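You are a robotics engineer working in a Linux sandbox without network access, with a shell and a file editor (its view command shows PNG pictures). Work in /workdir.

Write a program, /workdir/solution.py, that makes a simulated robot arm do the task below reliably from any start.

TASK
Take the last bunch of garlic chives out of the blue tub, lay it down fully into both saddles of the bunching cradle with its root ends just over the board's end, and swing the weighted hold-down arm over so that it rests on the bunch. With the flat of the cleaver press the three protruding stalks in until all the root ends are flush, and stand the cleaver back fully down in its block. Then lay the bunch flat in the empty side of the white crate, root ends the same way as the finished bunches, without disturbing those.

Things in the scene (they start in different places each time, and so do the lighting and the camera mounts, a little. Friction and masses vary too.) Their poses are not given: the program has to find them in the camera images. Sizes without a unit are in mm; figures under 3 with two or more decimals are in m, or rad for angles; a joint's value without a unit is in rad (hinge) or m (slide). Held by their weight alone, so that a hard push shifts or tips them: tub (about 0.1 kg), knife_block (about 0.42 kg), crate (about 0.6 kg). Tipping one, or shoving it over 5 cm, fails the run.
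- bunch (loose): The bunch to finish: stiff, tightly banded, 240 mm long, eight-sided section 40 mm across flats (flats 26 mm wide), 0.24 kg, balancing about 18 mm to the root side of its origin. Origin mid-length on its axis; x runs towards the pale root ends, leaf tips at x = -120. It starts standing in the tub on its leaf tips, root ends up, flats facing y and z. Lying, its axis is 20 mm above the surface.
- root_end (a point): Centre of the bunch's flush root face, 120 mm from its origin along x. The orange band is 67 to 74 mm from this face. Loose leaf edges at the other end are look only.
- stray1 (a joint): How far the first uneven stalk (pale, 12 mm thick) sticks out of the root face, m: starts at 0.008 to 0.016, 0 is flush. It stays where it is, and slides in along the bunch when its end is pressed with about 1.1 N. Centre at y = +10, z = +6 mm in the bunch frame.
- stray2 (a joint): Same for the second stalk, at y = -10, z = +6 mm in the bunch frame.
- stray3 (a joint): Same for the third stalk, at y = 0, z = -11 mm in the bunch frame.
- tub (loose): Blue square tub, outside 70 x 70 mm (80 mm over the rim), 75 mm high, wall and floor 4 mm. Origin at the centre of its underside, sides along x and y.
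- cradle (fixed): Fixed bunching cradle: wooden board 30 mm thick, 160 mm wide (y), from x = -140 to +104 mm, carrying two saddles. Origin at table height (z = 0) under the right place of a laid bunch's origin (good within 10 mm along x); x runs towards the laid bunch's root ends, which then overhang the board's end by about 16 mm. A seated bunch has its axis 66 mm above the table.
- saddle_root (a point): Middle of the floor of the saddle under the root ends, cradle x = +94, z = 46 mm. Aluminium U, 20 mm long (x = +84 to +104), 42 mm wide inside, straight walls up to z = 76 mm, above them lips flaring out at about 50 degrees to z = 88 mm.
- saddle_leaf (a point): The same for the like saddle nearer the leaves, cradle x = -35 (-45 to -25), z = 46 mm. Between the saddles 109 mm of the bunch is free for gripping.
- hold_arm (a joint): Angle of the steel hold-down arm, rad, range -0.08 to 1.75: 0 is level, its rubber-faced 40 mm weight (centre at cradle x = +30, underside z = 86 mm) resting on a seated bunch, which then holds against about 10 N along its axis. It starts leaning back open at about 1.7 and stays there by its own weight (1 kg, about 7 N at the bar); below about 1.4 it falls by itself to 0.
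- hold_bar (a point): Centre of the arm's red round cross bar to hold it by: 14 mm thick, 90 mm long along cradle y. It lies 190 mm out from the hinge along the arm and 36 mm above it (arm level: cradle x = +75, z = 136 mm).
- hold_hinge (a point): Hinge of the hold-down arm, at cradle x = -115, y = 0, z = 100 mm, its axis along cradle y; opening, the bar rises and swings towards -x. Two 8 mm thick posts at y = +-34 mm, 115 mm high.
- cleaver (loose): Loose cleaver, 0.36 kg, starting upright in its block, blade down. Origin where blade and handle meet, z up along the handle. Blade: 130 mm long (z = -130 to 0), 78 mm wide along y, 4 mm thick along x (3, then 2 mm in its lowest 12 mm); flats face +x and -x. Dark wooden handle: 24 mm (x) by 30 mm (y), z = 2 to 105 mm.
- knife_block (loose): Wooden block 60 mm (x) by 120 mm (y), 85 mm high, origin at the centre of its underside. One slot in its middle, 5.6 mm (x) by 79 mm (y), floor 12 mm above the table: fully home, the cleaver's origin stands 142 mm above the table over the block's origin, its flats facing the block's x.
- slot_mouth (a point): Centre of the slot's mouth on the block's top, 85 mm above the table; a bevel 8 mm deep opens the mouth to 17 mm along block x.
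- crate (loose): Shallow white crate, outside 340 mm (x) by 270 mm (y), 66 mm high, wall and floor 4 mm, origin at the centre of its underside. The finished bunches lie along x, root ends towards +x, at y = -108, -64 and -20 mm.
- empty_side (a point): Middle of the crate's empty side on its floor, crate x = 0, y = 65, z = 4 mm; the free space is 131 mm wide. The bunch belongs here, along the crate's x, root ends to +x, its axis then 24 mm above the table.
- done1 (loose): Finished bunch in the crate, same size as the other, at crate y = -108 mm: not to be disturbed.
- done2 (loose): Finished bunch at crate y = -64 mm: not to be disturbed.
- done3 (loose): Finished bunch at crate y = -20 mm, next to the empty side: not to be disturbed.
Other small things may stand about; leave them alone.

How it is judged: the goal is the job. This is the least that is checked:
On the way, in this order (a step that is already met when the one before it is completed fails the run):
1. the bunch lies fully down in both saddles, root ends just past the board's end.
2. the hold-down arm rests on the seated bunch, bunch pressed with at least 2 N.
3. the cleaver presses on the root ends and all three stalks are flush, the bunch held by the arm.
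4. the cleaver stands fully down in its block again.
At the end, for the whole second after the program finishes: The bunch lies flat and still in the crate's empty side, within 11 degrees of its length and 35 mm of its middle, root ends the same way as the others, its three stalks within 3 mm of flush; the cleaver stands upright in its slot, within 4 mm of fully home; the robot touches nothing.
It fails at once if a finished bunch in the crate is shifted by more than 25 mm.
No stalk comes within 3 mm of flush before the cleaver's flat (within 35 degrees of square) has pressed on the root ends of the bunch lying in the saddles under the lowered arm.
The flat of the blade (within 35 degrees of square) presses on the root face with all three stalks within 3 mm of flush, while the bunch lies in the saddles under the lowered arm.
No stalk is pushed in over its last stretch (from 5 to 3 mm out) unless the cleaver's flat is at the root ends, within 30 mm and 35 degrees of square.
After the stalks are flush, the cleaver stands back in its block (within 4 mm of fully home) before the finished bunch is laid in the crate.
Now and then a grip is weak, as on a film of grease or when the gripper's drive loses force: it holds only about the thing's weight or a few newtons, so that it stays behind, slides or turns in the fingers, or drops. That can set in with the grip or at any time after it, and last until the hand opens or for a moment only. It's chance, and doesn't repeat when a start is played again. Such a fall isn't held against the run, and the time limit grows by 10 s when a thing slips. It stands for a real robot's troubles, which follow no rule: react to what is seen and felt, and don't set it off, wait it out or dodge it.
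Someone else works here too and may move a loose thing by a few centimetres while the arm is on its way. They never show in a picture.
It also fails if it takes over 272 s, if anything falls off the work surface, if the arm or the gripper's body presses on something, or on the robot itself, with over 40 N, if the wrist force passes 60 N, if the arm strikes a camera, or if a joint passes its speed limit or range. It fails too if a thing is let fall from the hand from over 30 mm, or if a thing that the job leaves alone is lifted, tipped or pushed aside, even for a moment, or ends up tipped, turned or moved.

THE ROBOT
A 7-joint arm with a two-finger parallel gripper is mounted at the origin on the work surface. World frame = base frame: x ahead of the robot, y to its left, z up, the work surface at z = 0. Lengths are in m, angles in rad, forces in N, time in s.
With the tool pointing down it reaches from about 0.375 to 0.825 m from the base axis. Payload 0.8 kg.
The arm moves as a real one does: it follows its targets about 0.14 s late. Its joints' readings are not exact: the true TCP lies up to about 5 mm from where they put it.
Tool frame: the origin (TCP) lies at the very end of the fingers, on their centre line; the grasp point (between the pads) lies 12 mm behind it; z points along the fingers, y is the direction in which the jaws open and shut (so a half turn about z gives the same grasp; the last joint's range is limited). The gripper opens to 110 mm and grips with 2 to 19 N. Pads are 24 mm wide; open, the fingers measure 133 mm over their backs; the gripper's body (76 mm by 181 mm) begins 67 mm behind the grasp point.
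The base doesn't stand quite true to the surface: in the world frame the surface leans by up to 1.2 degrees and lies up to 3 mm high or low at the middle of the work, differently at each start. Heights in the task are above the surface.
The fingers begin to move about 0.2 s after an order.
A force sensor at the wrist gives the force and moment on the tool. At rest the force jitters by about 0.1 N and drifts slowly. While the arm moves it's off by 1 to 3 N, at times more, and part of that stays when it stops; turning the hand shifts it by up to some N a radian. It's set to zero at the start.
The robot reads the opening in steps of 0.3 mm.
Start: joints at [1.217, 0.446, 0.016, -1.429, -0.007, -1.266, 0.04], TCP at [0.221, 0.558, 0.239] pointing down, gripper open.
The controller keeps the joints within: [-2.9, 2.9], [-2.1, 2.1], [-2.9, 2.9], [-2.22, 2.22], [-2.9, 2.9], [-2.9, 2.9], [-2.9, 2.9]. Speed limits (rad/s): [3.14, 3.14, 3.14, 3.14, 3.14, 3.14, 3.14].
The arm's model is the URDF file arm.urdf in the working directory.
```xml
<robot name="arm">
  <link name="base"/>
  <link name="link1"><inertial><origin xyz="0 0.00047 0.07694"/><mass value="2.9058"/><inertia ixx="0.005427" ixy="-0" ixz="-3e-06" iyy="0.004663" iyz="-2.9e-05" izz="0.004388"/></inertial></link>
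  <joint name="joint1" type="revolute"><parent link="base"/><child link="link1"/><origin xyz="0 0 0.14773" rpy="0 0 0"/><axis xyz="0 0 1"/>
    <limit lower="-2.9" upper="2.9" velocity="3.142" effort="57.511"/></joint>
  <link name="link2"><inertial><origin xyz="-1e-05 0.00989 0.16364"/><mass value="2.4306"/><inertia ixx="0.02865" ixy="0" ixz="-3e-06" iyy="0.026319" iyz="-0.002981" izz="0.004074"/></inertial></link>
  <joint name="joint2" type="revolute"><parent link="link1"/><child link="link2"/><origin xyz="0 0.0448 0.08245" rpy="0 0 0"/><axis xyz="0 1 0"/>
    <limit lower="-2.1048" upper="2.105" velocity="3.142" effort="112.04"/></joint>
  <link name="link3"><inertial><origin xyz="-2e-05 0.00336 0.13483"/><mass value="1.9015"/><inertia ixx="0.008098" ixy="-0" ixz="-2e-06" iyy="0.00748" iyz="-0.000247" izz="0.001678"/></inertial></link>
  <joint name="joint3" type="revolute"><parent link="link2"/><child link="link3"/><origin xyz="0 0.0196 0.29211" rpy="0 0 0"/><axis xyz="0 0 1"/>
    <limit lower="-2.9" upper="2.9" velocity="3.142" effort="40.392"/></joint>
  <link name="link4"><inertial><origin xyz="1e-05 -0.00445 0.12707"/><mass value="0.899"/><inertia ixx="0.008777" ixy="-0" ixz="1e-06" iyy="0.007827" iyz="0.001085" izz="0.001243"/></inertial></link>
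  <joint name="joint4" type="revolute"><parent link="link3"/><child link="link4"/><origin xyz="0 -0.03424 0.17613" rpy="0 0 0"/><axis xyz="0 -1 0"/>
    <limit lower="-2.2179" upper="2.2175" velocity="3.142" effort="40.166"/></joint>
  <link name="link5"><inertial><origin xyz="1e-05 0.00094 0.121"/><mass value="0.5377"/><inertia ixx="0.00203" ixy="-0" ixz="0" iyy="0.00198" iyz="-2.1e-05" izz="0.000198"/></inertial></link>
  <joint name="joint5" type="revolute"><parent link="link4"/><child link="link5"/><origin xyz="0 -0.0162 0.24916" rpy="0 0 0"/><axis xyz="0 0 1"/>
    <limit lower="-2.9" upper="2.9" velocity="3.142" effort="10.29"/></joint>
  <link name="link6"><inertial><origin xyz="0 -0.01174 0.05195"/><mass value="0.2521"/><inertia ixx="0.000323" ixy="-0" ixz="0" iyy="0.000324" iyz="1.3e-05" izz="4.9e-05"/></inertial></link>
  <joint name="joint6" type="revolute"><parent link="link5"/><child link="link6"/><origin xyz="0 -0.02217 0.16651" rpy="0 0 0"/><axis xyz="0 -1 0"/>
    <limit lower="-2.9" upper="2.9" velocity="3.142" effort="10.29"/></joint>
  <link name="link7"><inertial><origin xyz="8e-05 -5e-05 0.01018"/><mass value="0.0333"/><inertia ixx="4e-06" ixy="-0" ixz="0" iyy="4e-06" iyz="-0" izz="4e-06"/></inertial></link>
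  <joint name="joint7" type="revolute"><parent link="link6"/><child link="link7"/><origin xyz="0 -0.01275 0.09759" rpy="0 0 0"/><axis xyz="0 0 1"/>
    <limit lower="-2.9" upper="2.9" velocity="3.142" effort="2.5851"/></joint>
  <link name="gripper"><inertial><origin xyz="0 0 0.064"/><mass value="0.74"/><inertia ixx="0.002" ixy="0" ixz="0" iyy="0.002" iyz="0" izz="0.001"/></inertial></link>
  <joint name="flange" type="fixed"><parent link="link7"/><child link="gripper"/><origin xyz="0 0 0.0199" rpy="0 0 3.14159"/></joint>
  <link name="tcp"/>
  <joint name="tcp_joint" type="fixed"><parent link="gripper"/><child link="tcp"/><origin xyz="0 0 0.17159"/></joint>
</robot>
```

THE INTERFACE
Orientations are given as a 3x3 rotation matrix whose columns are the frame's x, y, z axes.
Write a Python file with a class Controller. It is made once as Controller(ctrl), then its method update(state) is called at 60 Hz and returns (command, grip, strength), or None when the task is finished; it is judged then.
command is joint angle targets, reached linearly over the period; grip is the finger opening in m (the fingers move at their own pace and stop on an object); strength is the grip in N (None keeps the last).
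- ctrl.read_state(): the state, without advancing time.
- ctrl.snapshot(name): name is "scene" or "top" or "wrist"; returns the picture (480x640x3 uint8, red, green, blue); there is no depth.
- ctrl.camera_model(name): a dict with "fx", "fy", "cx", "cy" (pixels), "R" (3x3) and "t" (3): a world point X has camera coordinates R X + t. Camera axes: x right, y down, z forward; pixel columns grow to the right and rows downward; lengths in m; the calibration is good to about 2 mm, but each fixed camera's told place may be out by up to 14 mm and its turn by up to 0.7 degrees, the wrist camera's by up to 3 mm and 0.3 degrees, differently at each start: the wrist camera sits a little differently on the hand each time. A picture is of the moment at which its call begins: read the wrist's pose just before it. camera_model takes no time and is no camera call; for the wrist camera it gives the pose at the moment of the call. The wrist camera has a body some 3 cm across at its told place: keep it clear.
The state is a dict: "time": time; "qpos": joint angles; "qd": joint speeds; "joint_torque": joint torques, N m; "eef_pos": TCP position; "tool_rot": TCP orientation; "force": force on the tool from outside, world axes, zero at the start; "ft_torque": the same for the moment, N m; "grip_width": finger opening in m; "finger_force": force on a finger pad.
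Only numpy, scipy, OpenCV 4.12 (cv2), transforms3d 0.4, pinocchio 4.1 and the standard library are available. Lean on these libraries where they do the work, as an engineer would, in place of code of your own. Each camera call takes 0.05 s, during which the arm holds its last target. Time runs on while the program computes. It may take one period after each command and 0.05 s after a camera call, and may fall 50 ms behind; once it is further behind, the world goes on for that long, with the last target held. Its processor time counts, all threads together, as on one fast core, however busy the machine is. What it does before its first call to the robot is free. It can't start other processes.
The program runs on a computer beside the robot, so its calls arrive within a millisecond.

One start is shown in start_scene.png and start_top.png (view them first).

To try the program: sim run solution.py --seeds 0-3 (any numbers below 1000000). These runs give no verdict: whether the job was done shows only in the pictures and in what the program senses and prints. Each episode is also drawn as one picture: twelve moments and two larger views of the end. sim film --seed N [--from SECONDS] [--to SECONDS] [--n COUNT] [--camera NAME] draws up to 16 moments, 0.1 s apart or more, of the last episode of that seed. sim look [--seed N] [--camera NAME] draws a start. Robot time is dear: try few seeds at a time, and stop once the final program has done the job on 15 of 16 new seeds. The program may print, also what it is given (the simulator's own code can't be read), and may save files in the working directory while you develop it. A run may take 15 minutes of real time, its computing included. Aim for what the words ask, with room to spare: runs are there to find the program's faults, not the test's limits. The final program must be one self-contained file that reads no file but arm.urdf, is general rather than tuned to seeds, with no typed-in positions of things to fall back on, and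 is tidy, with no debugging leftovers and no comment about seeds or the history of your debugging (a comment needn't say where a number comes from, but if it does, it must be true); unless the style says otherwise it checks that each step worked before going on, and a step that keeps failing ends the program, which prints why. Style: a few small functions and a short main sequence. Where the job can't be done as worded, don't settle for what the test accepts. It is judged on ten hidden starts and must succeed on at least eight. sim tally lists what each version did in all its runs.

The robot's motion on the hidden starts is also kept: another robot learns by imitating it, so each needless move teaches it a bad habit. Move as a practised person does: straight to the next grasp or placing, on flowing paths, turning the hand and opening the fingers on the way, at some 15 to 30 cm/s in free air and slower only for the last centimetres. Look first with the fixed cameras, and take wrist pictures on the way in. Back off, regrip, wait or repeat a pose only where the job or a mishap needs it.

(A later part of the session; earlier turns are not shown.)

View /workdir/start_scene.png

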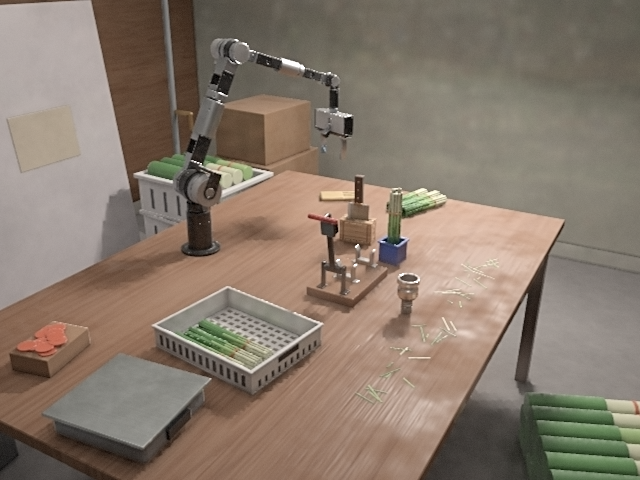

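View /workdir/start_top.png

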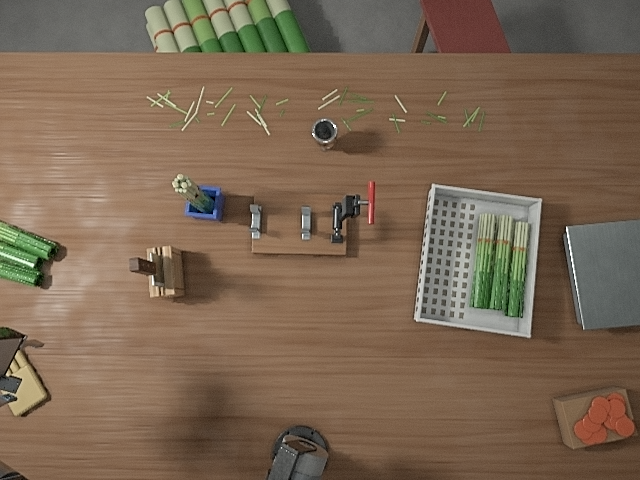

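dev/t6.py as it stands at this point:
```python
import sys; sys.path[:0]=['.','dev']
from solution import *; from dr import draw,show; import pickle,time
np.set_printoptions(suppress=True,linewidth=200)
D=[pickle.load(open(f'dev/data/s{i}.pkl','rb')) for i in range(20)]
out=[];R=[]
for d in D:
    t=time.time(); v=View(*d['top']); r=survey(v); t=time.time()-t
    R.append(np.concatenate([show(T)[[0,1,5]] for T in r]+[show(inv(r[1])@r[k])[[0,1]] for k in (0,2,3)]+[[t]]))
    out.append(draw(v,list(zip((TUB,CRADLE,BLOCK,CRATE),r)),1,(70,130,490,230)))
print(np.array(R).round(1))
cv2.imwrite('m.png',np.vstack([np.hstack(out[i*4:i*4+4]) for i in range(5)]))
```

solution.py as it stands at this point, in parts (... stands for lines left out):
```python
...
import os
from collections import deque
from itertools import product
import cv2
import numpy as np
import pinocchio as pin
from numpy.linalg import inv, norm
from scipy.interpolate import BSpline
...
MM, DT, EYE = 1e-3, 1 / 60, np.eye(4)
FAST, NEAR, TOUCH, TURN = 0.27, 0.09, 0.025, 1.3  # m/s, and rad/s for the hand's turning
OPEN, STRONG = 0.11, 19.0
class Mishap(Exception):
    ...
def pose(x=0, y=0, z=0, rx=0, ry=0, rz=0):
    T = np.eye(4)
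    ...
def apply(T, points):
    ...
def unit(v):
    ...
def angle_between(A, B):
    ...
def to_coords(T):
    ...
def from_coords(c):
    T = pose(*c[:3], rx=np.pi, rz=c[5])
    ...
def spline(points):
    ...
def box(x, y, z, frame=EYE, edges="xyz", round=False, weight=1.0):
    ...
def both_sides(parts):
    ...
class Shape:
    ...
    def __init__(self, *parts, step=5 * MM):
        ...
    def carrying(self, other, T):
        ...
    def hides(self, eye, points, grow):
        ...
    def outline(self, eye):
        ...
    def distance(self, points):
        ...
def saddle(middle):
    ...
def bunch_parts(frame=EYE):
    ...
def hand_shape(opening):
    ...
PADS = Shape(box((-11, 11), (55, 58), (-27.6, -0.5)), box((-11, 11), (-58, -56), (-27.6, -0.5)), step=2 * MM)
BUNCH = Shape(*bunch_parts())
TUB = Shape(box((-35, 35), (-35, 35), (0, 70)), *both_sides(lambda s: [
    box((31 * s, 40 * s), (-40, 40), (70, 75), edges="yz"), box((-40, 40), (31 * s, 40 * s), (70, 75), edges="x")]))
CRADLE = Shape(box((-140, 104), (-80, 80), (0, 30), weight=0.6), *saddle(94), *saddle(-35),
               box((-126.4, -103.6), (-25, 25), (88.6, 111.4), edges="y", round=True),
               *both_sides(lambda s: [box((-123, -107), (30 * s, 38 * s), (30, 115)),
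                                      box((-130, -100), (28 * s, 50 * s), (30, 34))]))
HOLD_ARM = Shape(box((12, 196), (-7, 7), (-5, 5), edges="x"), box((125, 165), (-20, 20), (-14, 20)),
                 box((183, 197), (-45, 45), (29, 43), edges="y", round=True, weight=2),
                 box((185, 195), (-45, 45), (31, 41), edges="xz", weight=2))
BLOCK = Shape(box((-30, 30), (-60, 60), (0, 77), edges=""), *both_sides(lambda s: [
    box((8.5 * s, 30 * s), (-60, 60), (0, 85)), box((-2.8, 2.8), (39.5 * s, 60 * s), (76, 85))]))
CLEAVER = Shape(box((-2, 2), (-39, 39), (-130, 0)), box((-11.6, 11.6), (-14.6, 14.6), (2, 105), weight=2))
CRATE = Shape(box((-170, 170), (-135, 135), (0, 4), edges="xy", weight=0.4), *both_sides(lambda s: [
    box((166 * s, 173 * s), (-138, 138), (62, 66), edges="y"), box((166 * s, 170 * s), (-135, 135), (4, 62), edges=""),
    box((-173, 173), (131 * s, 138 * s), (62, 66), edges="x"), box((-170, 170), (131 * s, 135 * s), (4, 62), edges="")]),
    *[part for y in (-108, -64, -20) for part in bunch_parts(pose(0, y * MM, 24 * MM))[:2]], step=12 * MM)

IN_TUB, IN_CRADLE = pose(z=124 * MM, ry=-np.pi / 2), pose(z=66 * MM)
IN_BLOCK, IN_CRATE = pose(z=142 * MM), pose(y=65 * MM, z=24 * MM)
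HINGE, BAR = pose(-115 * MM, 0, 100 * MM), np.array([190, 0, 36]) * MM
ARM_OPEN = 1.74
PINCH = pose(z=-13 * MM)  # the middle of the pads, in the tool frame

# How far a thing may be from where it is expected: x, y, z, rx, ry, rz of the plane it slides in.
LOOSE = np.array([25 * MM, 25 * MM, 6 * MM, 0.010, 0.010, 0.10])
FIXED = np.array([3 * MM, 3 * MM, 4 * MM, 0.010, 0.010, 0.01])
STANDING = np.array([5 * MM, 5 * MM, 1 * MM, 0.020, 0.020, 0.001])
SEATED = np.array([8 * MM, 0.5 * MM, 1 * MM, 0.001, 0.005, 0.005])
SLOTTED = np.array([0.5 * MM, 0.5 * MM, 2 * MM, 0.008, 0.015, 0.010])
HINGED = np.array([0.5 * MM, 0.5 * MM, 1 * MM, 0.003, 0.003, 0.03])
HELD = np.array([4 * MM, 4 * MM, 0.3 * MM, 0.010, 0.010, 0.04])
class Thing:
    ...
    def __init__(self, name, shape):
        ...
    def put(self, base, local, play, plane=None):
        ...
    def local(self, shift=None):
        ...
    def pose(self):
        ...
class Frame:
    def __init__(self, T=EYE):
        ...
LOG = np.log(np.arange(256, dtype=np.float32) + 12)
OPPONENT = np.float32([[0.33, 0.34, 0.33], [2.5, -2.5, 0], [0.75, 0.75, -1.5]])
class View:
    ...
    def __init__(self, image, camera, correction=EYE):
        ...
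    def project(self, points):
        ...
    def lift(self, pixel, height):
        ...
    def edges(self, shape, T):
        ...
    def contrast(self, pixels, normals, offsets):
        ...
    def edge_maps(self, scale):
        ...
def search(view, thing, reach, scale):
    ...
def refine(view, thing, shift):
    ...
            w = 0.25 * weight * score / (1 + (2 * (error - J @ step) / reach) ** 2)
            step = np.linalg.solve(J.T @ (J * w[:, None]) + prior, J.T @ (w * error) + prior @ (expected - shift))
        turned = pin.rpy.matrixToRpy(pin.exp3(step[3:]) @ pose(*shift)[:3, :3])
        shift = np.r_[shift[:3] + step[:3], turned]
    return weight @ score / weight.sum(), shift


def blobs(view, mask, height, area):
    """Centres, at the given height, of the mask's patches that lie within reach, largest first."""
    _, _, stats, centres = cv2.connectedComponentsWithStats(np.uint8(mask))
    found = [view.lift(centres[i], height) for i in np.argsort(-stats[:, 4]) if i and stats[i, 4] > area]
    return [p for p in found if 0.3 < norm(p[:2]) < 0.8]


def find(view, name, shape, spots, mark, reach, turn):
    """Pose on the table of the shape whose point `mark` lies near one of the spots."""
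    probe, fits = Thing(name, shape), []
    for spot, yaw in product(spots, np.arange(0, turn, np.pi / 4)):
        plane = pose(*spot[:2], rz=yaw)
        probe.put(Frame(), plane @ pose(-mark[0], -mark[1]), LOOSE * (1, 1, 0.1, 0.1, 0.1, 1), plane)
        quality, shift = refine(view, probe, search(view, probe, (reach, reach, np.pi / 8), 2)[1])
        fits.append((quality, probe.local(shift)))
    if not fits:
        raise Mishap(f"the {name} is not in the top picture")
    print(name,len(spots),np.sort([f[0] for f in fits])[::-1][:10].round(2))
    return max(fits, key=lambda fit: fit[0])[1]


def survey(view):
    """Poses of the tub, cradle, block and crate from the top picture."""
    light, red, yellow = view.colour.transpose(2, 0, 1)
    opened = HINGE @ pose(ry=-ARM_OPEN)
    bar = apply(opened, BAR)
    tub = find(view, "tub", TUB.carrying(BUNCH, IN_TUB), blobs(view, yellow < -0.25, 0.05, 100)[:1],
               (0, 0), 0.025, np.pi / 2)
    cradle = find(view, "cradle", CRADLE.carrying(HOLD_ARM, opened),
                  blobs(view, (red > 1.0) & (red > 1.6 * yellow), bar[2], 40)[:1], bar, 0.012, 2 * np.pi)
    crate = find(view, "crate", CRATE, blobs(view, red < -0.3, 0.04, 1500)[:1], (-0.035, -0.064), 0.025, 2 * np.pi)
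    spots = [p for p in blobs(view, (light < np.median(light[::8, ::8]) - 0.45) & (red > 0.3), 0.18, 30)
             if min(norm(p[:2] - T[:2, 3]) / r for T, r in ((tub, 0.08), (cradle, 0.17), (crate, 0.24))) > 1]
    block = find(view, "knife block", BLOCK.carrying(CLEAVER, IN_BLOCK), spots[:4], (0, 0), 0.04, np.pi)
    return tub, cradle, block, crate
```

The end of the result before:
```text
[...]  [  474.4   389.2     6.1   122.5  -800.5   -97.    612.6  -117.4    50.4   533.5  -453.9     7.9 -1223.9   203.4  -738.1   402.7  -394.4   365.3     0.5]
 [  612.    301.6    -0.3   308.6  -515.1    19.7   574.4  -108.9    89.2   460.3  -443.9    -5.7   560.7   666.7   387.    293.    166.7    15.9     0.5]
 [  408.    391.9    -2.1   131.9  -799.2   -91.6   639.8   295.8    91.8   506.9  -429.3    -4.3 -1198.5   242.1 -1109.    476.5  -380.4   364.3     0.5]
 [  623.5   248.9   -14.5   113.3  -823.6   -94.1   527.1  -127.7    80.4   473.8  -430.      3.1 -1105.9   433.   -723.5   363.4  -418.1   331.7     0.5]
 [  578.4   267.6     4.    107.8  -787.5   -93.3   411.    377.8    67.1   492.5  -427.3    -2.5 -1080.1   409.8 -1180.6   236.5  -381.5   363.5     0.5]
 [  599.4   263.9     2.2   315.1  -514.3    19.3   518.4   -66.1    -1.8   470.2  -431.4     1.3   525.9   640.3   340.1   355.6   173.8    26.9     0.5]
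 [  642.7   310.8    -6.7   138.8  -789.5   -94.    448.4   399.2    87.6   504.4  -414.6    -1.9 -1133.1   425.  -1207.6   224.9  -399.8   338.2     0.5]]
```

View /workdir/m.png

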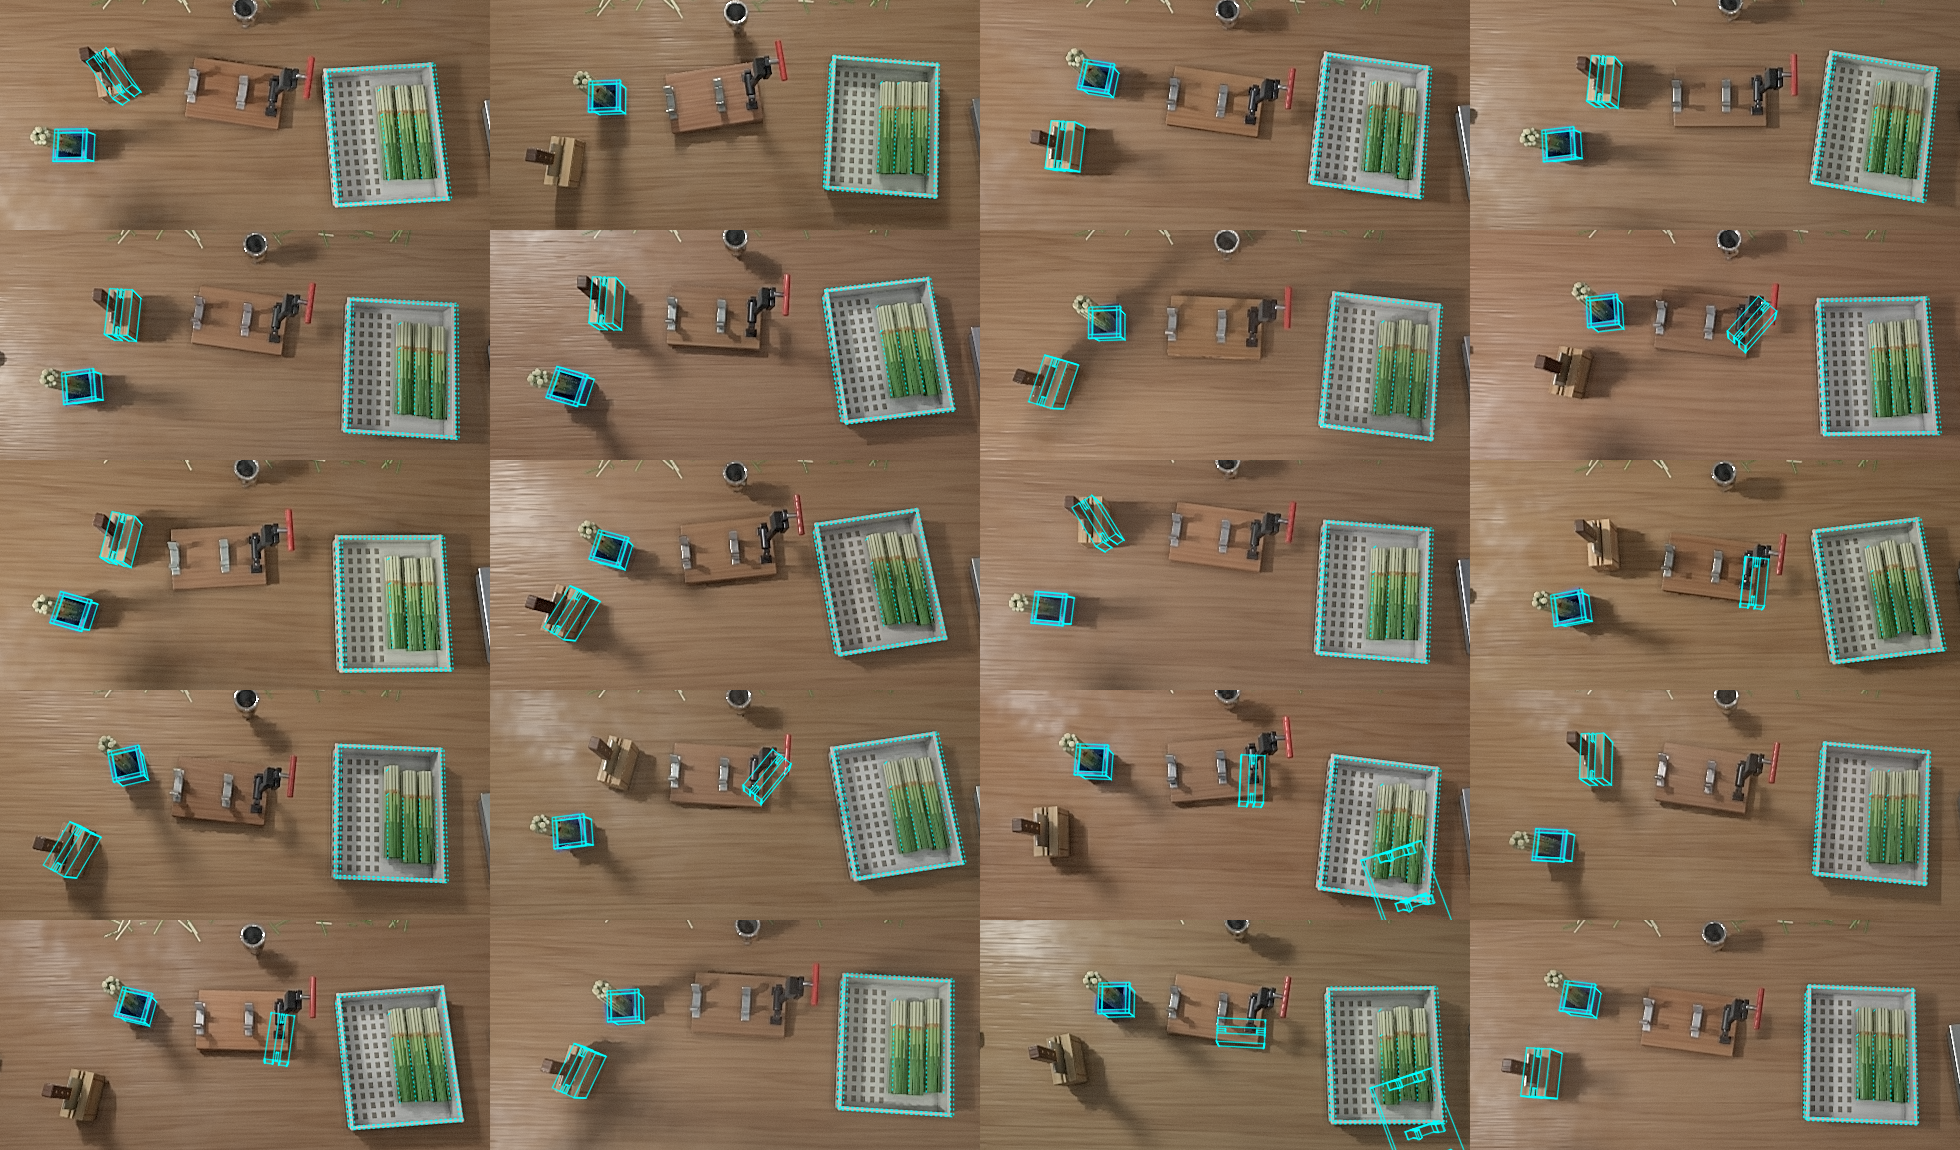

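```bash
cd /workdir; python3 - <<'E'
s=open('/workdir/solution.py').read()
s=s.replace("bar[2], 40)[:1], bar, 0.012","bar[2], 40)[:3], bar, 0.008").replace("np.pi / 8), 2)[1])","np.pi / 8), 1)[1])")
s=s.replace("(-0.035, -0.064), 0.025","(-0.035, -0.064), 0.015").replace("spots[:4]","spots[:5]")
open('/workdir/solution.py','w').write(s)
E
OMP_NUM_THREADS=1 python3 dev/t6.py | grep -v -e ^tub -e ^crate
```

View /workdir/m.png

```text
cradle 2 [0.49 0.34 0.31 0.27 0.25 0.24 0.21 0.2  0.18 0.17]
knife block 5 [0.5  0.45 0.34 0.3  0.3  0.28 0.27 0.26 0.26 0.25]
cradle 2 [0.48 0.32 0.26 0.21 0.2  0.2  0.2  0.19 0.17 0.17]
knife block 5 [0.31 0.29 0.27 0.25 0.23 0.23 0.22 0.22 0.22 0.22]
cradle 2 [0.5  0.31 0.29 0.27 0.24 0.2  0.2  0.2  0.16 0.15]
knife block 5 [0.55 0.4  0.33 0.31 0.27 0.25 0.24 0.24 0.22 0.21]
cradle 2 [0.52 0.31 0.25 0.22 0.22 0.22 0.19 0.19 0.19 0.18]
knife block 5 [0.51 0.36 0.36 0.33 0.29 0.28 0.28 0.28 0.27 0.27]
cradle 2 [0.51 0.28 0.25 0.25 0.21 0.21 0.2  0.19 0.18 0.17]
knife block 5 [0.52 0.37 0.37 0.3  0.3  0.28 0.28 0.28 0.27 0.27]
cradle 2 [0.51 0.27 0.26 0.25 0.24 0.23 0.2  0.19 0.19 0.19]
knife block 5 [0.51 0.4  0.39 0.37 0.37 0.32 0.32 0.3  0.3  0.3 ]
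cradle 2 [0.5  0.25 0.23 0.22 0.22 0.21 0.2  0.18 0.18 0.17]
knife block 5 [0.5  0.48 0.32 0.31 0.27 0.24 0.24 0.23 0.22 0.22]
cradle 2 [0.48 0.27 0.24 0.24 0.23 0.21 0.21 0.19 0.19 0.19]
knife block 5 [0.52 0.36 0.34 0.34 0.29 0.26 0.26 0.25 0.25 0.25]
cradle 2 [0.54 0.28 0.28 0.23 0.22 0.21 0.19 0.19 0.18 0.18]
knife block 5 [0.53 0.41 0.36 0.36 0.33 0.33 0.32 0.31 0.31 0.3 ]
cradle 2 [0.53 0.31 0.3  0.25 0.23 0.22 0.21 0.21 0.18 0.18]
knife block 5 [0.59 0.56 0.35 0.32 0.27 0.25 0.25 0.24 0.22 0.21]
cradle 2 [0.46 0.26 0.26 0.22 0.21 0.2  0.19 0.18 0.17 0.17]
knife block 5 [0.46 0.32 0.31 0.29 0.26 0.25 0.24 0.23 0.22 0.22]
cradle 2 [0.54 0.31 0.29 0.25 0.24 0.23 0.21 0.2  0.19 0.19]
knife block 5 [0.33 0.32 0.3  0.29 0.27 0.27 0.26 0.25 0.25 0.25]
cradle 2 [0.53 0.31 0.25 0.25 0.24 0.22 0.2  0.19 0.17 0.16]
knife block 5 [0.5  0.35 0.35 0.34 0.31 0.29 0.28 0.27 0.26 0.26]
cradle 2 [0.49 0.25 0.23 0.23 0.22 0.21 0.18 0.18 0.17 0.16]
knife block 5 [0.45 0.39 0.3  0.28 0.28 0.26 0.26 0.25 0.24 0.24]
cradle 2 [0.54 0.33 0.26 0.23 0.23 0.22 0.2  0.19 0.17 0.16]
knife block 5 [0.53 0.34 0.34 0.33 0.27 0.26 0.26 0.24 0.24 0.23]
cradle 2 [0.46 0.27 0.26 0.23 0.22 0.22 0.21 0.17 0.17 0.17]
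knife block 5 [0.46 0.35 0.34 0.29 0.26 0.23 0.23 0.22 0.21 0.21]
cradle 2 [0.56 0.33 0.27 0.25 0.25 0.25 0.22 0.2  0.2  0.18]
knife block 5 [0.52 0.39 0.35 0.35 0.32 0.31 0.3  0.28 0.27 0.23]
cradle 2 [0.45 0.3  0.22 0.2  0.2  0.2  0.2  0.19 0.17 0.16]
knife block 5 [0.46 0.44 0.34 0.32 0.26 0.26 0.25 0.25 0.21 0.21]
cradle 2 [0.49 0.29 0.27 0.25 0.25 0.21 0.2  0.19 0.19 0.19]
knife block 5 [0.5  0.44 0.33 0.32 0.27 0.26 0.23 0.23 0.23 0.23]
cradle 2 [0.47 0.28 0.27 0.23 0.21 0.2  0.19 0.19 0.18 0.17]
knife block 5 [0.49 0.49 0.33 0.32 0.29 0.28 0.28 0.28 0.27 0.26]
[[ 468.7  381.1   -0.   607.9  -13.3   81.5  651.3  293.6  101.2  487.9 -404.8    2.6  369.6  195.9  310.     2.4 -404.8   60.9    1.4]
 [ 582.1  304.3    0.9  581.1   46.1   98.   424.5  682.6   89.9  493.7 -406.1   -5.6  255.6  -37.   652.2   66.4 -435.5  149.6    1.3]
 [ 638.6  283.2   -8.5  589.1   -9.8   82.8  457.8  358.1   87.5  526.4 -430.1   -6.9  297.   -12.5  348.6  176.2 -424.8    9.6    1.3]
 [ 425.8  360.3    7.6  564.7  -25.9   90.9  595.1  261.8   88.1  494.5 -442.5   -8.   388.4  132.6  287.2  -35.1 -415.4   77.     1.3]
 [ 421.3  387.     8.1  607.6    2.    82.7  611.5  293.2   86.9  476.5 -433.3   -3.   358.3  233.6  289.4   33.  -448.4   75.     1.3]
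 [ 427.5  364.   -16.9  607.9   16.5   85.3  643.   278.9   87.5  505.9 -441.3    5.5  331.7  208.   264.4  -13.7 -464.5   64.5    1.3]
 [ 594.3  252.8   -1.7  588.6  -13.1   88.2  434.1  377.1   74.9  491.5 -456.5   -5.6  266.     2.7  385.2  166.6 -446.2   83.     1.3]
 [ 610.4  262.7    8.1  596.4   22.4   85.2  448.4  338.5   82.6  492.  -440.9    2.3  240.7    6.2  302.6  174.  -470.4   65.3    1.3]
 [ 428.8  360.9  -14.2  582.4   21.2   94.9  618.5  255.5   79.2  470.7 -452.4    1.6  351.6  124.   230.3  -56.  -462.3  151.7    1.3]
 [ 629.2  279.6  -16.7  627.2   -7.5   94.3  473.2  397.3   73.2  528.6 -422.1    7.   286.1  -23.7  415.3  122.9 -405.9  129.7    1.3]
 [ 411.7  386.9   -3.5  617.3  -16.1   84.3  642.4  292.4   92.2  476.4 -436.9   -3.1  380.8  244.4  309.5    5.5 -432.6   98.5    1.3]
 [ 435.7  341.8   10.5  551.1    0.6   82.1  419.8  291.1  137.2  480.8 -442.6    6.6  322.3  161.   269.8  169.8 -448.6    9.     1.3]
 [ 634.8  257.9   13.4  575.6   35.3   83.6  414.   388.8   77.5  514.  -420.3   -2.2  227.8  -34.   333.3  200.  -459.7   10.4    1.3]
 [ 473.8  389.7    9.3  626.4   30.8   85.9  656.1  275.7   76.4  532.3 -445.6    7.9  347.   178.1  246.4  -11.9 -481.9   59.5    1.3]
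 [ 612.1  301.4   -0.4  606.2    5.3   96.4  424.6  397.6   95.   460.3 -443.9   -5.6  293.6  -38.8  410.1  136.7 -430.2  195.2    1.4]
 [ 408.   391.9   -2.1  601.9   25.2   82.1  639.9  295.8   91.9  506.3 -436.6   -4.3  336.8  242.2  273.3   -0.7 -470.5   31.6    1.3]
 [ 623.4  248.6  -14.9  586.6  -14.2   87.5  395.1  384.1   72.5  473.7 -434.1    2.1  264.2  -25.5  389.8  208.4 -424.3   94.9    1.3]
 [ 577.8  267.7    4.2  594.8   -9.2   87.6  410.5  378.4   72.3  492.8 -420.7   -2.6  276.    28.7  379.5  200.5 -415.4   84.5    1.3]
 [ 599.4  263.9    2.2  586.1   19.8   82.5  436.9  383.1  102.9  470.3 -431.9    1.5  243.8   18.8  340.6  195.5 -463.    55.6    1.3]
 [ 642.7  310.8   -6.7  594.    40.7   82.6  448.4  399.2   87.6  504.2 -421.4   -2.   274.1  -13.5  336.7  190.6 -469.8   29.4    1.3]]
```

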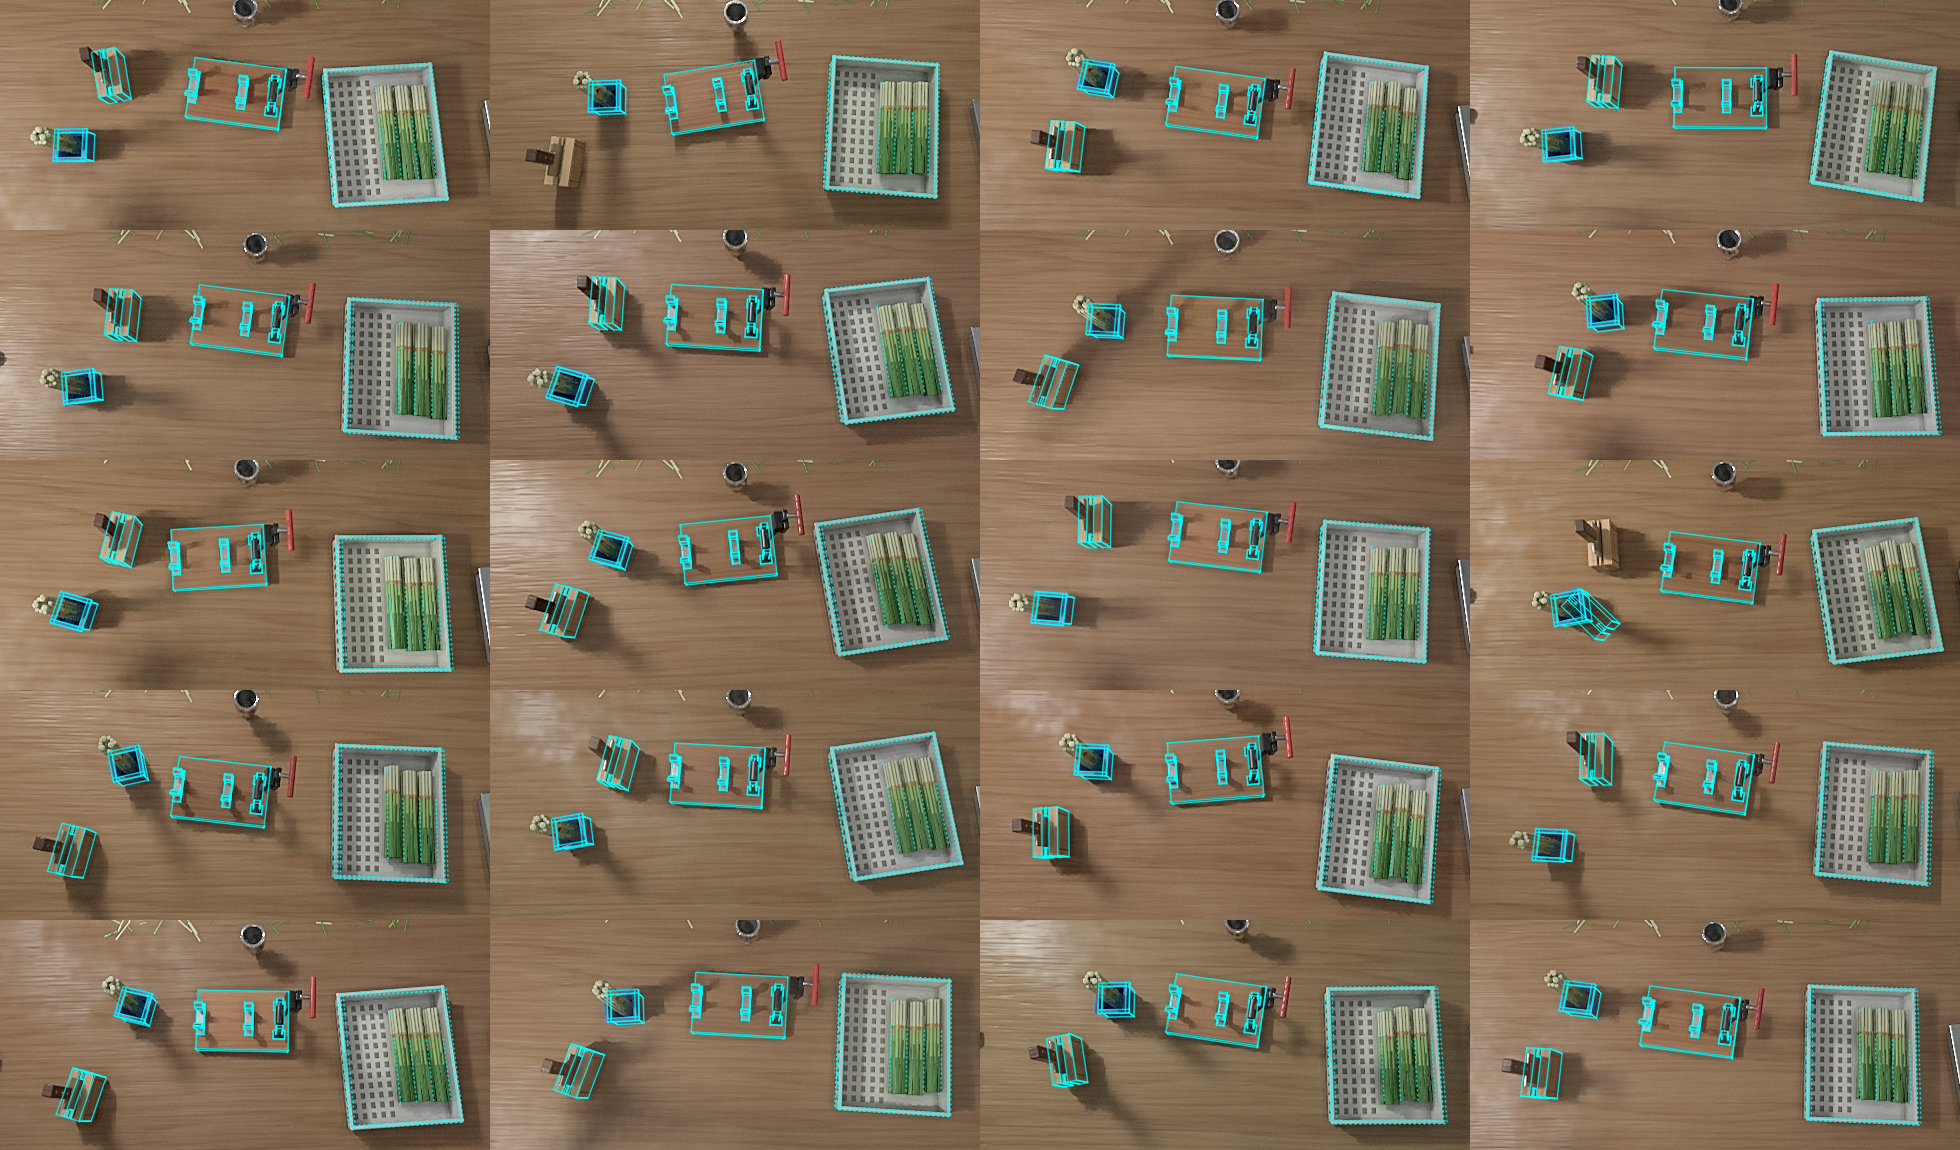

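```bash
cd /workdir; cat > dev/t7.py <<'E'
import sys; sys.path[:0]=['.','dev']
from solution import *; import pickle
np.set_printoptions(suppress=True,linewidth=200,precision=2)
D=[pickle.load(open(f'dev/data/s{i}.pkl','rb')) for i in range(20)]
out=[]
for d in D:
    v=View(*d['top']); L,r,y=v.colour.transpose(2,0,1)
    s=cv2.blur(np.clip(np.median(L)-L,0,.8)*np.clip(r-y,0,.3)*(y>0)*(r<1.2),(7,7))
    out.append(np.uint8(np.clip(s*1500,0,255))[100:400,:560])
cv2.imwrite('m.png',np.vstack([np.hstack(out[i*4:i*4+4]) for i in range(5)]))
E
python3 dev/t7.py
```

View /workdir/m.png

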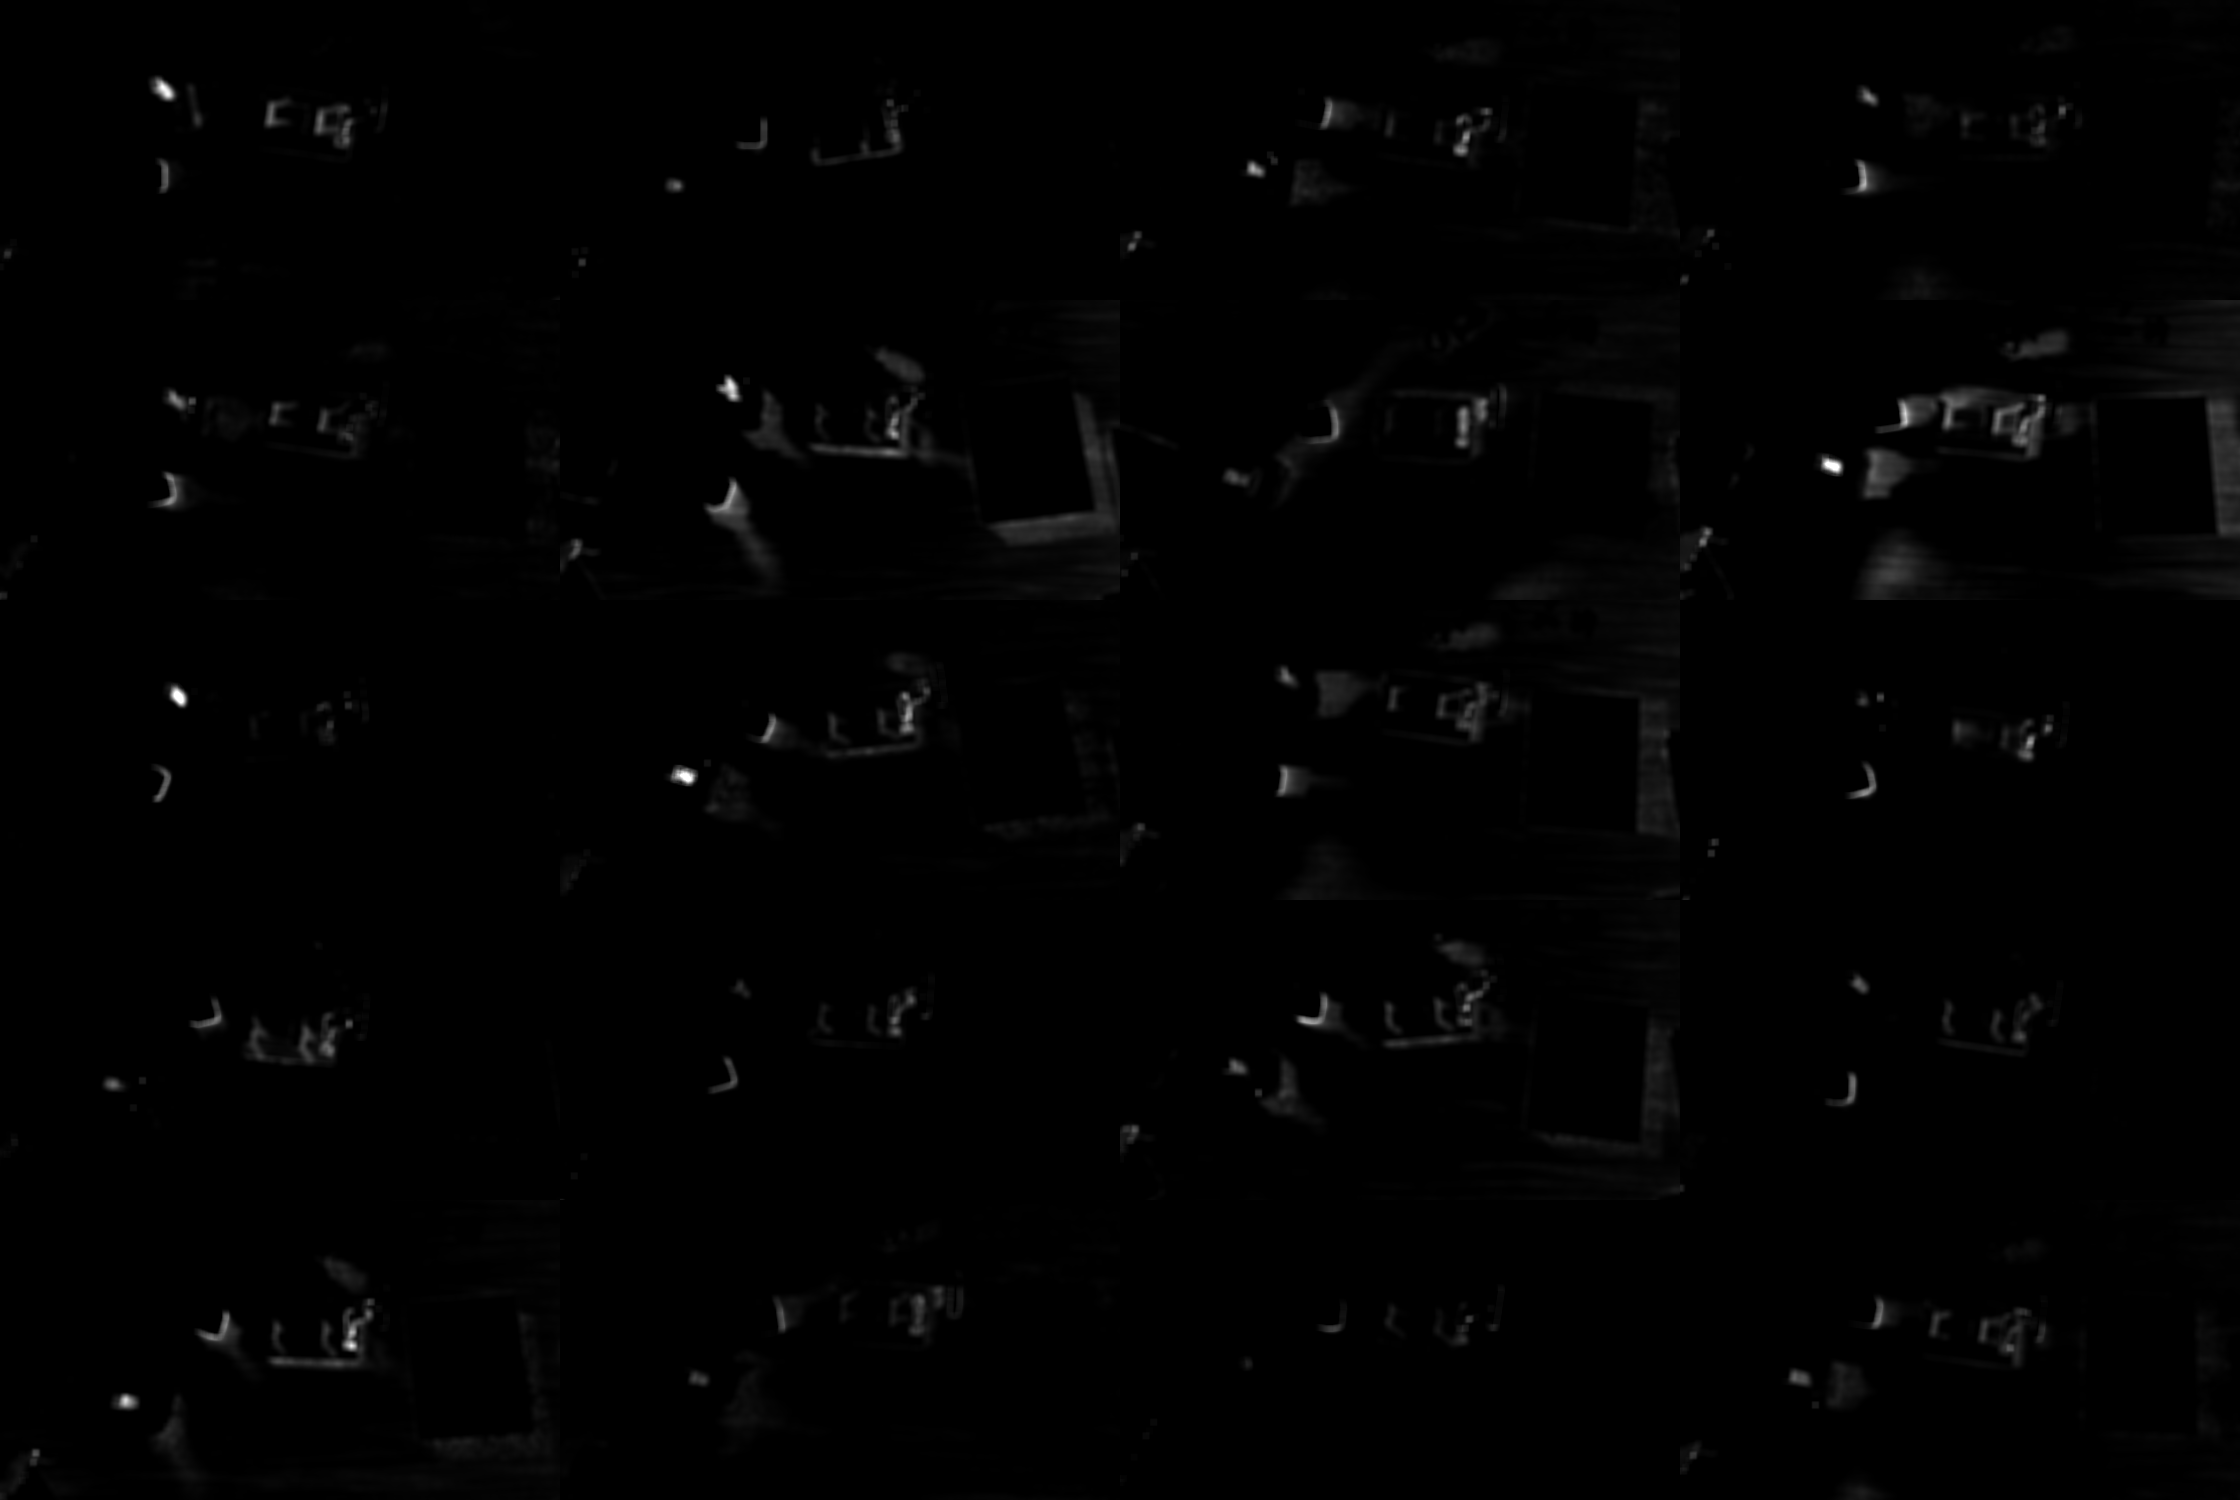

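```bash
cd /workdir; python3 - <<'E'
s=open('/workdir/solution.py').read()
s=s[:s.index("def blobs(")]
s+='''def blobs(view, score, height):
    """Centres, at the given height, of the patches of positive score within reach, strongest first."""
    _, labels, _, centres = cv2.connectedComponentsWithStats(np.uint8(score > 0))
    strength = np.bincount(labels.ravel(), np.maximum(score, 0).ravel())
    found = [view.lift(centres[i], height) for i in np.argsort(-strength)[:60] if strength[i] > 0]
    return [p for p in found if 0.3 < norm(p[:2]) < 0.8]


def find(view, name, shape, spots, mark, reach, turn):
    """Pose on the table of the shape whose point `mark` lies near one of the spots."""
    probe, trials, fits = Thing(name, shape), [], [(0, None)]
    for spot, yaw in product(spots, np.arange(0, turn, np.pi / 4)):
        plane = pose(*spot[:2], rz=yaw)
        probe.put(Frame(), plane @ pose(-mark[0], -mark[1]), LOOSE * (1, 1, 0.1, 0.1, 0.1, 1), plane)
        trials.append((*search(view, probe, (reach, reach, np.pi / 8), 1), plane))
    for _, shift, probe.plane in sorted(trials, key=lambda trial: -trial[0])[:3]:
        quality, shift = refine(view, probe, shift)
        fits.append((quality, probe.local(shift)))
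    quality, T = max(fits, key=lambda fit: fit[0])
    print(name,len(spots),np.array([f[0] for f in fits]).round(2), [round(norm(p[:2]-T[:2,3])*1000) for p in spots])
    if quality < 0.3:
        raise Mishap(f"the {name} is not in the top picture")
    return T


def survey(view):
    """Poses of the tub, cradle, block and crate from the top picture."""
    light, red, yellow = view.colour.transpose(2, 0, 1)
    bar = apply(OPENED, BAR)
    tub = find(view, "tub", FULL_TUB, blobs(view, -0.25 - yellow, 0.05)[:1], (0, 0), 0.025, np.pi / 2)
    cradle = find(view, "cradle", OPEN_CRADLE, blobs(view, red - 1.6 * abs(yellow) - 0.2, bar[2])[:2], bar, 0.008, 2 * np.pi)
    crate = find(view, "crate", CRATE, blobs(view, -0.3 - red, 0.04)[:1], (-0.035, -0.064), 0.015, 2 * np.pi)
    brown = np.clip(red - yellow, -0.3, 0.3) - light
    spots = [p for p in blobs(view, cv2.blur(brown, (7, 7)) - cv2.blur(brown, (25, 25)) - 0.2, 0.19)
             if min(norm(p[:2] - T[:2, 3]) / r for T, r in ((tub, 0.08), (cradle, 0.17), (crate, 0.24))) > 1]
    block = find(view, "knife block", FULL_BLOCK, spots[:4], (0, 0), 0.025, np.pi)
    return tub, cradle, block, crate
'''
s=s.replace("""ARM_OPEN = 1.74
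""","""ARM_OPEN = 1.74
OPENED = HINGE @ pose(ry=-ARM_OPEN)
FULL_TUB, FULL_BLOCK = TUB.carrying(BUNCH, IN_TUB), BLOCK.carrying(CLEAVER, IN_BLOCK)
OPEN_CRADLE = CRADLE.carrying(HOLD_ARM, OPENED)
""")
open('/workdir/solution.py','w').write(s)
E
OMP_NUM_THREADS=1 python3 dev/t6.py | grep -v -e ^tub -e ^crate
```

```text
cradle 2 [0.   0.49 0.34 0.31] [188, 305]
knife block 4 [0.   0.5  0.29 0.45] [515, 15, 354, 194]
cradle 2 [0.   0.48 0.33 0.29] [185, 163]
knife block 4 [0.   0.53 0.39 0.27] [1, 561, 349, 192]
cradle 2 [0.   0.5  0.31 0.27] [189, 216]
knife block 4 [0.   0.55 0.4  0.32] [350, 22, 230, 201]
cradle 2 [0.   0.51 0.31 0.25] [184, 311]
knife block 4 [0.   0.51 0.36 0.38] [487, 652, 692, 17]
cradle 2 [0.   0.51 0.25 0.28] [182, 332]
knife block 4 [0.   0.52 0.35 0.35] [515, 19, 282, 460]
cradle 2 [0.   0.51 0.26 0.24] [187, 308]
knife block 4 [0.   0.51 0.4  0.28] [19, 368, 578, 316]
cradle 2 [0.   0.5  0.24 0.21] [183, 183]
knife block 4 [0.   0.5  0.48 0.34] [216, 290, 231, 5]
cradle 2 [0.   0.48 0.28 0.27] [189, 166]
knife block 4 [0.   0.37 0.34 0.3 ] [348, 10, 260, 489]
cradle 2 [0.   0.54 0.28 0.29] [184, 300]
knife block 4 [0.   0.53 0.35 0.42] [15, 363, 507, 545]
cradle 2 [0.   0.53 0.32 0.32] [182, 198]
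knife block 4 [0.   0.59 0.56 0.24] [5, 186, 358, 221]
cradle 2 [0.   0.46 0.24 0.26] [187, 350]
knife block 4 [0.   0.46 0.23 0.31] [712, 534, 21, 480]
cradle 2 [0.   0.54 0.28 0.31] [182, 282]
knife block 4 [0.   0.5  0.37 0.31] [361, 538, 353, 18]
cradle 2 [0.   0.53 0.31 0.27] [183, 155]
knife block 4 [0.   0.51 0.44 0.37] [213, 561, 4, 329]
cradle 2 [0.   0.49 0.25 0.23] [187, 286]
knife block 4 [0.   0.45 0.38 0.26] [381, 6, 587, 349]
cradle 2 [0.   0.54 0.33 0.25] [182, 215]
knife block 4 [0.   0.53 0.34 0.32] [188, 3, 209, 338]
cradle 2 [0.   0.46 0.26 0.26] [189, 320]
knife block 4 [0.   0.46 0.34 0.35] [16, 371, 724, 580]
cradle 2 [0.   0.56 0.28 0.33] [181, 169]
knife block 4 [0.   0.39 0.51 0.39] [180, 4, 264, 580]
cradle 2 [0.   0.45 0.3  0.24] [188, 199]
knife block 4 [0.   0.34 0.46 0.25] [294, 6, 479, 375]
cradle 2 [0.   0.49 0.29 0.26] [186, 171]
knife block 4 [0.   0.49 0.45 0.35] [193, 344, 1, 171]
cradle 2 [0.   0.47 0.28 0.27] [188, 163]
knife block 4 [0.   0.49 0.35 0.26] [315, 188, 4, 548]
[[ 468.7  381.1   -0.   607.9  -13.4   81.5  651.3  293.6  101.2  487.9 -404.8    2.6  369.6  195.8  310.     2.3 -404.8   60.9    0.9]
 [ 582.1  304.3    0.9  581.2   46.    97.9  418.4  408.3   84.1  493.7 -406.1   -5.6  255.8  -36.5  381.3  111.3 -435.7  149.     0.9]
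 [ 638.6  283.2   -8.5  589.1   -9.9   82.8  457.8  358.1   87.5  526.4 -430.1   -6.9  297.   -12.6  348.7  176.2 -424.8    9.7    0.9]
 [ 425.8  360.3    7.6  564.7  -25.9   90.9  595.1  261.8   88.2  494.5 -442.5   -8.   388.4  132.5  287.2  -35.1 -415.4   77.     0.9]
 [ 421.3  387.     8.1  607.7    2.    82.7  611.5  293.2   86.9  476.5 -433.3   -3.   358.2  233.8  289.3   33.2 -448.4   74.8    0.9]
 [ 427.5  364.   -16.9  607.9   16.5   85.4  643.   278.8   87.5  505.9 -441.3    5.5  331.7  208.   264.3  -13.7 -464.5   64.6    0.9]
 [ 594.3  252.8   -1.7  588.6  -13.1   88.2  434.1  377.2   74.8  491.5 -456.5   -5.6  266.     2.8  385.2  166.9 -446.2   82.9    0.8]
 [ 610.4  262.7    8.1  596.4   22.4   85.2  444.8  314.3   82.3  492.  -440.9    2.3  240.7    6.2  278.2  175.5 -470.4   65.3    0.9]
 [ 428.8  360.9  -14.2  582.3   21.2   94.9  618.5  255.5   79.2  470.7 -452.4    1.6  351.6  123.9  230.3  -56.1 -462.3  151.8    0.9]
 [ 629.2  279.6  -16.7  627.2   -7.5   94.3  473.2  397.3   73.2  528.6 -422.1    7.   286.1  -23.7  415.3  122.8 -405.9  129.8    0.9]
 [ 411.7  386.9   -3.5  617.   -16.1   84.3  642.4  292.4   92.2  476.4 -436.9   -3.1  380.8  244.1  309.5    5.2 -432.6   98.4    0.9]
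 [ 435.7  341.8   10.5  551.2    0.5   82.2  603.   267.5   95.4  480.8 -442.6    6.6  322.3  160.9  271.5  -15.  -448.6    9.2    0.9]
 [ 634.8  257.9   13.4  575.6   35.3   83.6  414.   388.7   77.6  514.  -420.3   -2.2  227.8  -34.   333.2  200.  -459.7   10.4    0.9]
 [ 473.8  389.7    9.3  626.5   30.8   85.9  655.9  275.6   76.4  532.3 -445.6    7.9  347.1  178.   246.3  -11.9 -481.9   59.9    0.8]
 [ 612.1  301.4   -0.4  606.3    5.3   96.4  424.7  397.7   95.   460.3 -443.9   -5.6  293.6  -38.8  410.1  136.7 -430.2  195.2    0.9]
 [ 408.   391.9   -2.1  601.9   25.2   82.1  639.8  295.8   91.7  506.3 -436.6   -4.3  336.7  242.3  273.2   -0.5 -470.5   31.4    0.9]
 [ 623.4  248.6  -14.9  586.6  -14.2   87.5  395.1  384.1   72.5  473.7 -434.1    2.1  264.2  -25.5  389.7  208.5 -424.3   94.8    0.9]
 [ 577.8  267.7    4.2  594.8   -9.2   87.6  410.5  378.4   72.3  492.8 -420.7   -2.6  276.    28.6  379.5  200.4 -415.4   84.6    0.9]
 [ 599.4  263.9    2.2  586.1   19.9   82.5  436.9  383.1  102.9  470.3 -431.9    1.5  243.7   18.8  340.6  195.5 -463.1   55.7    0.9]
 [ 642.7  310.8   -6.7  594.1   40.7   82.6  448.4  399.2   87.6  504.2 -421.4   -2.   274.1  -13.7  336.9  190.4 -469.8   30.     0.9]]
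```

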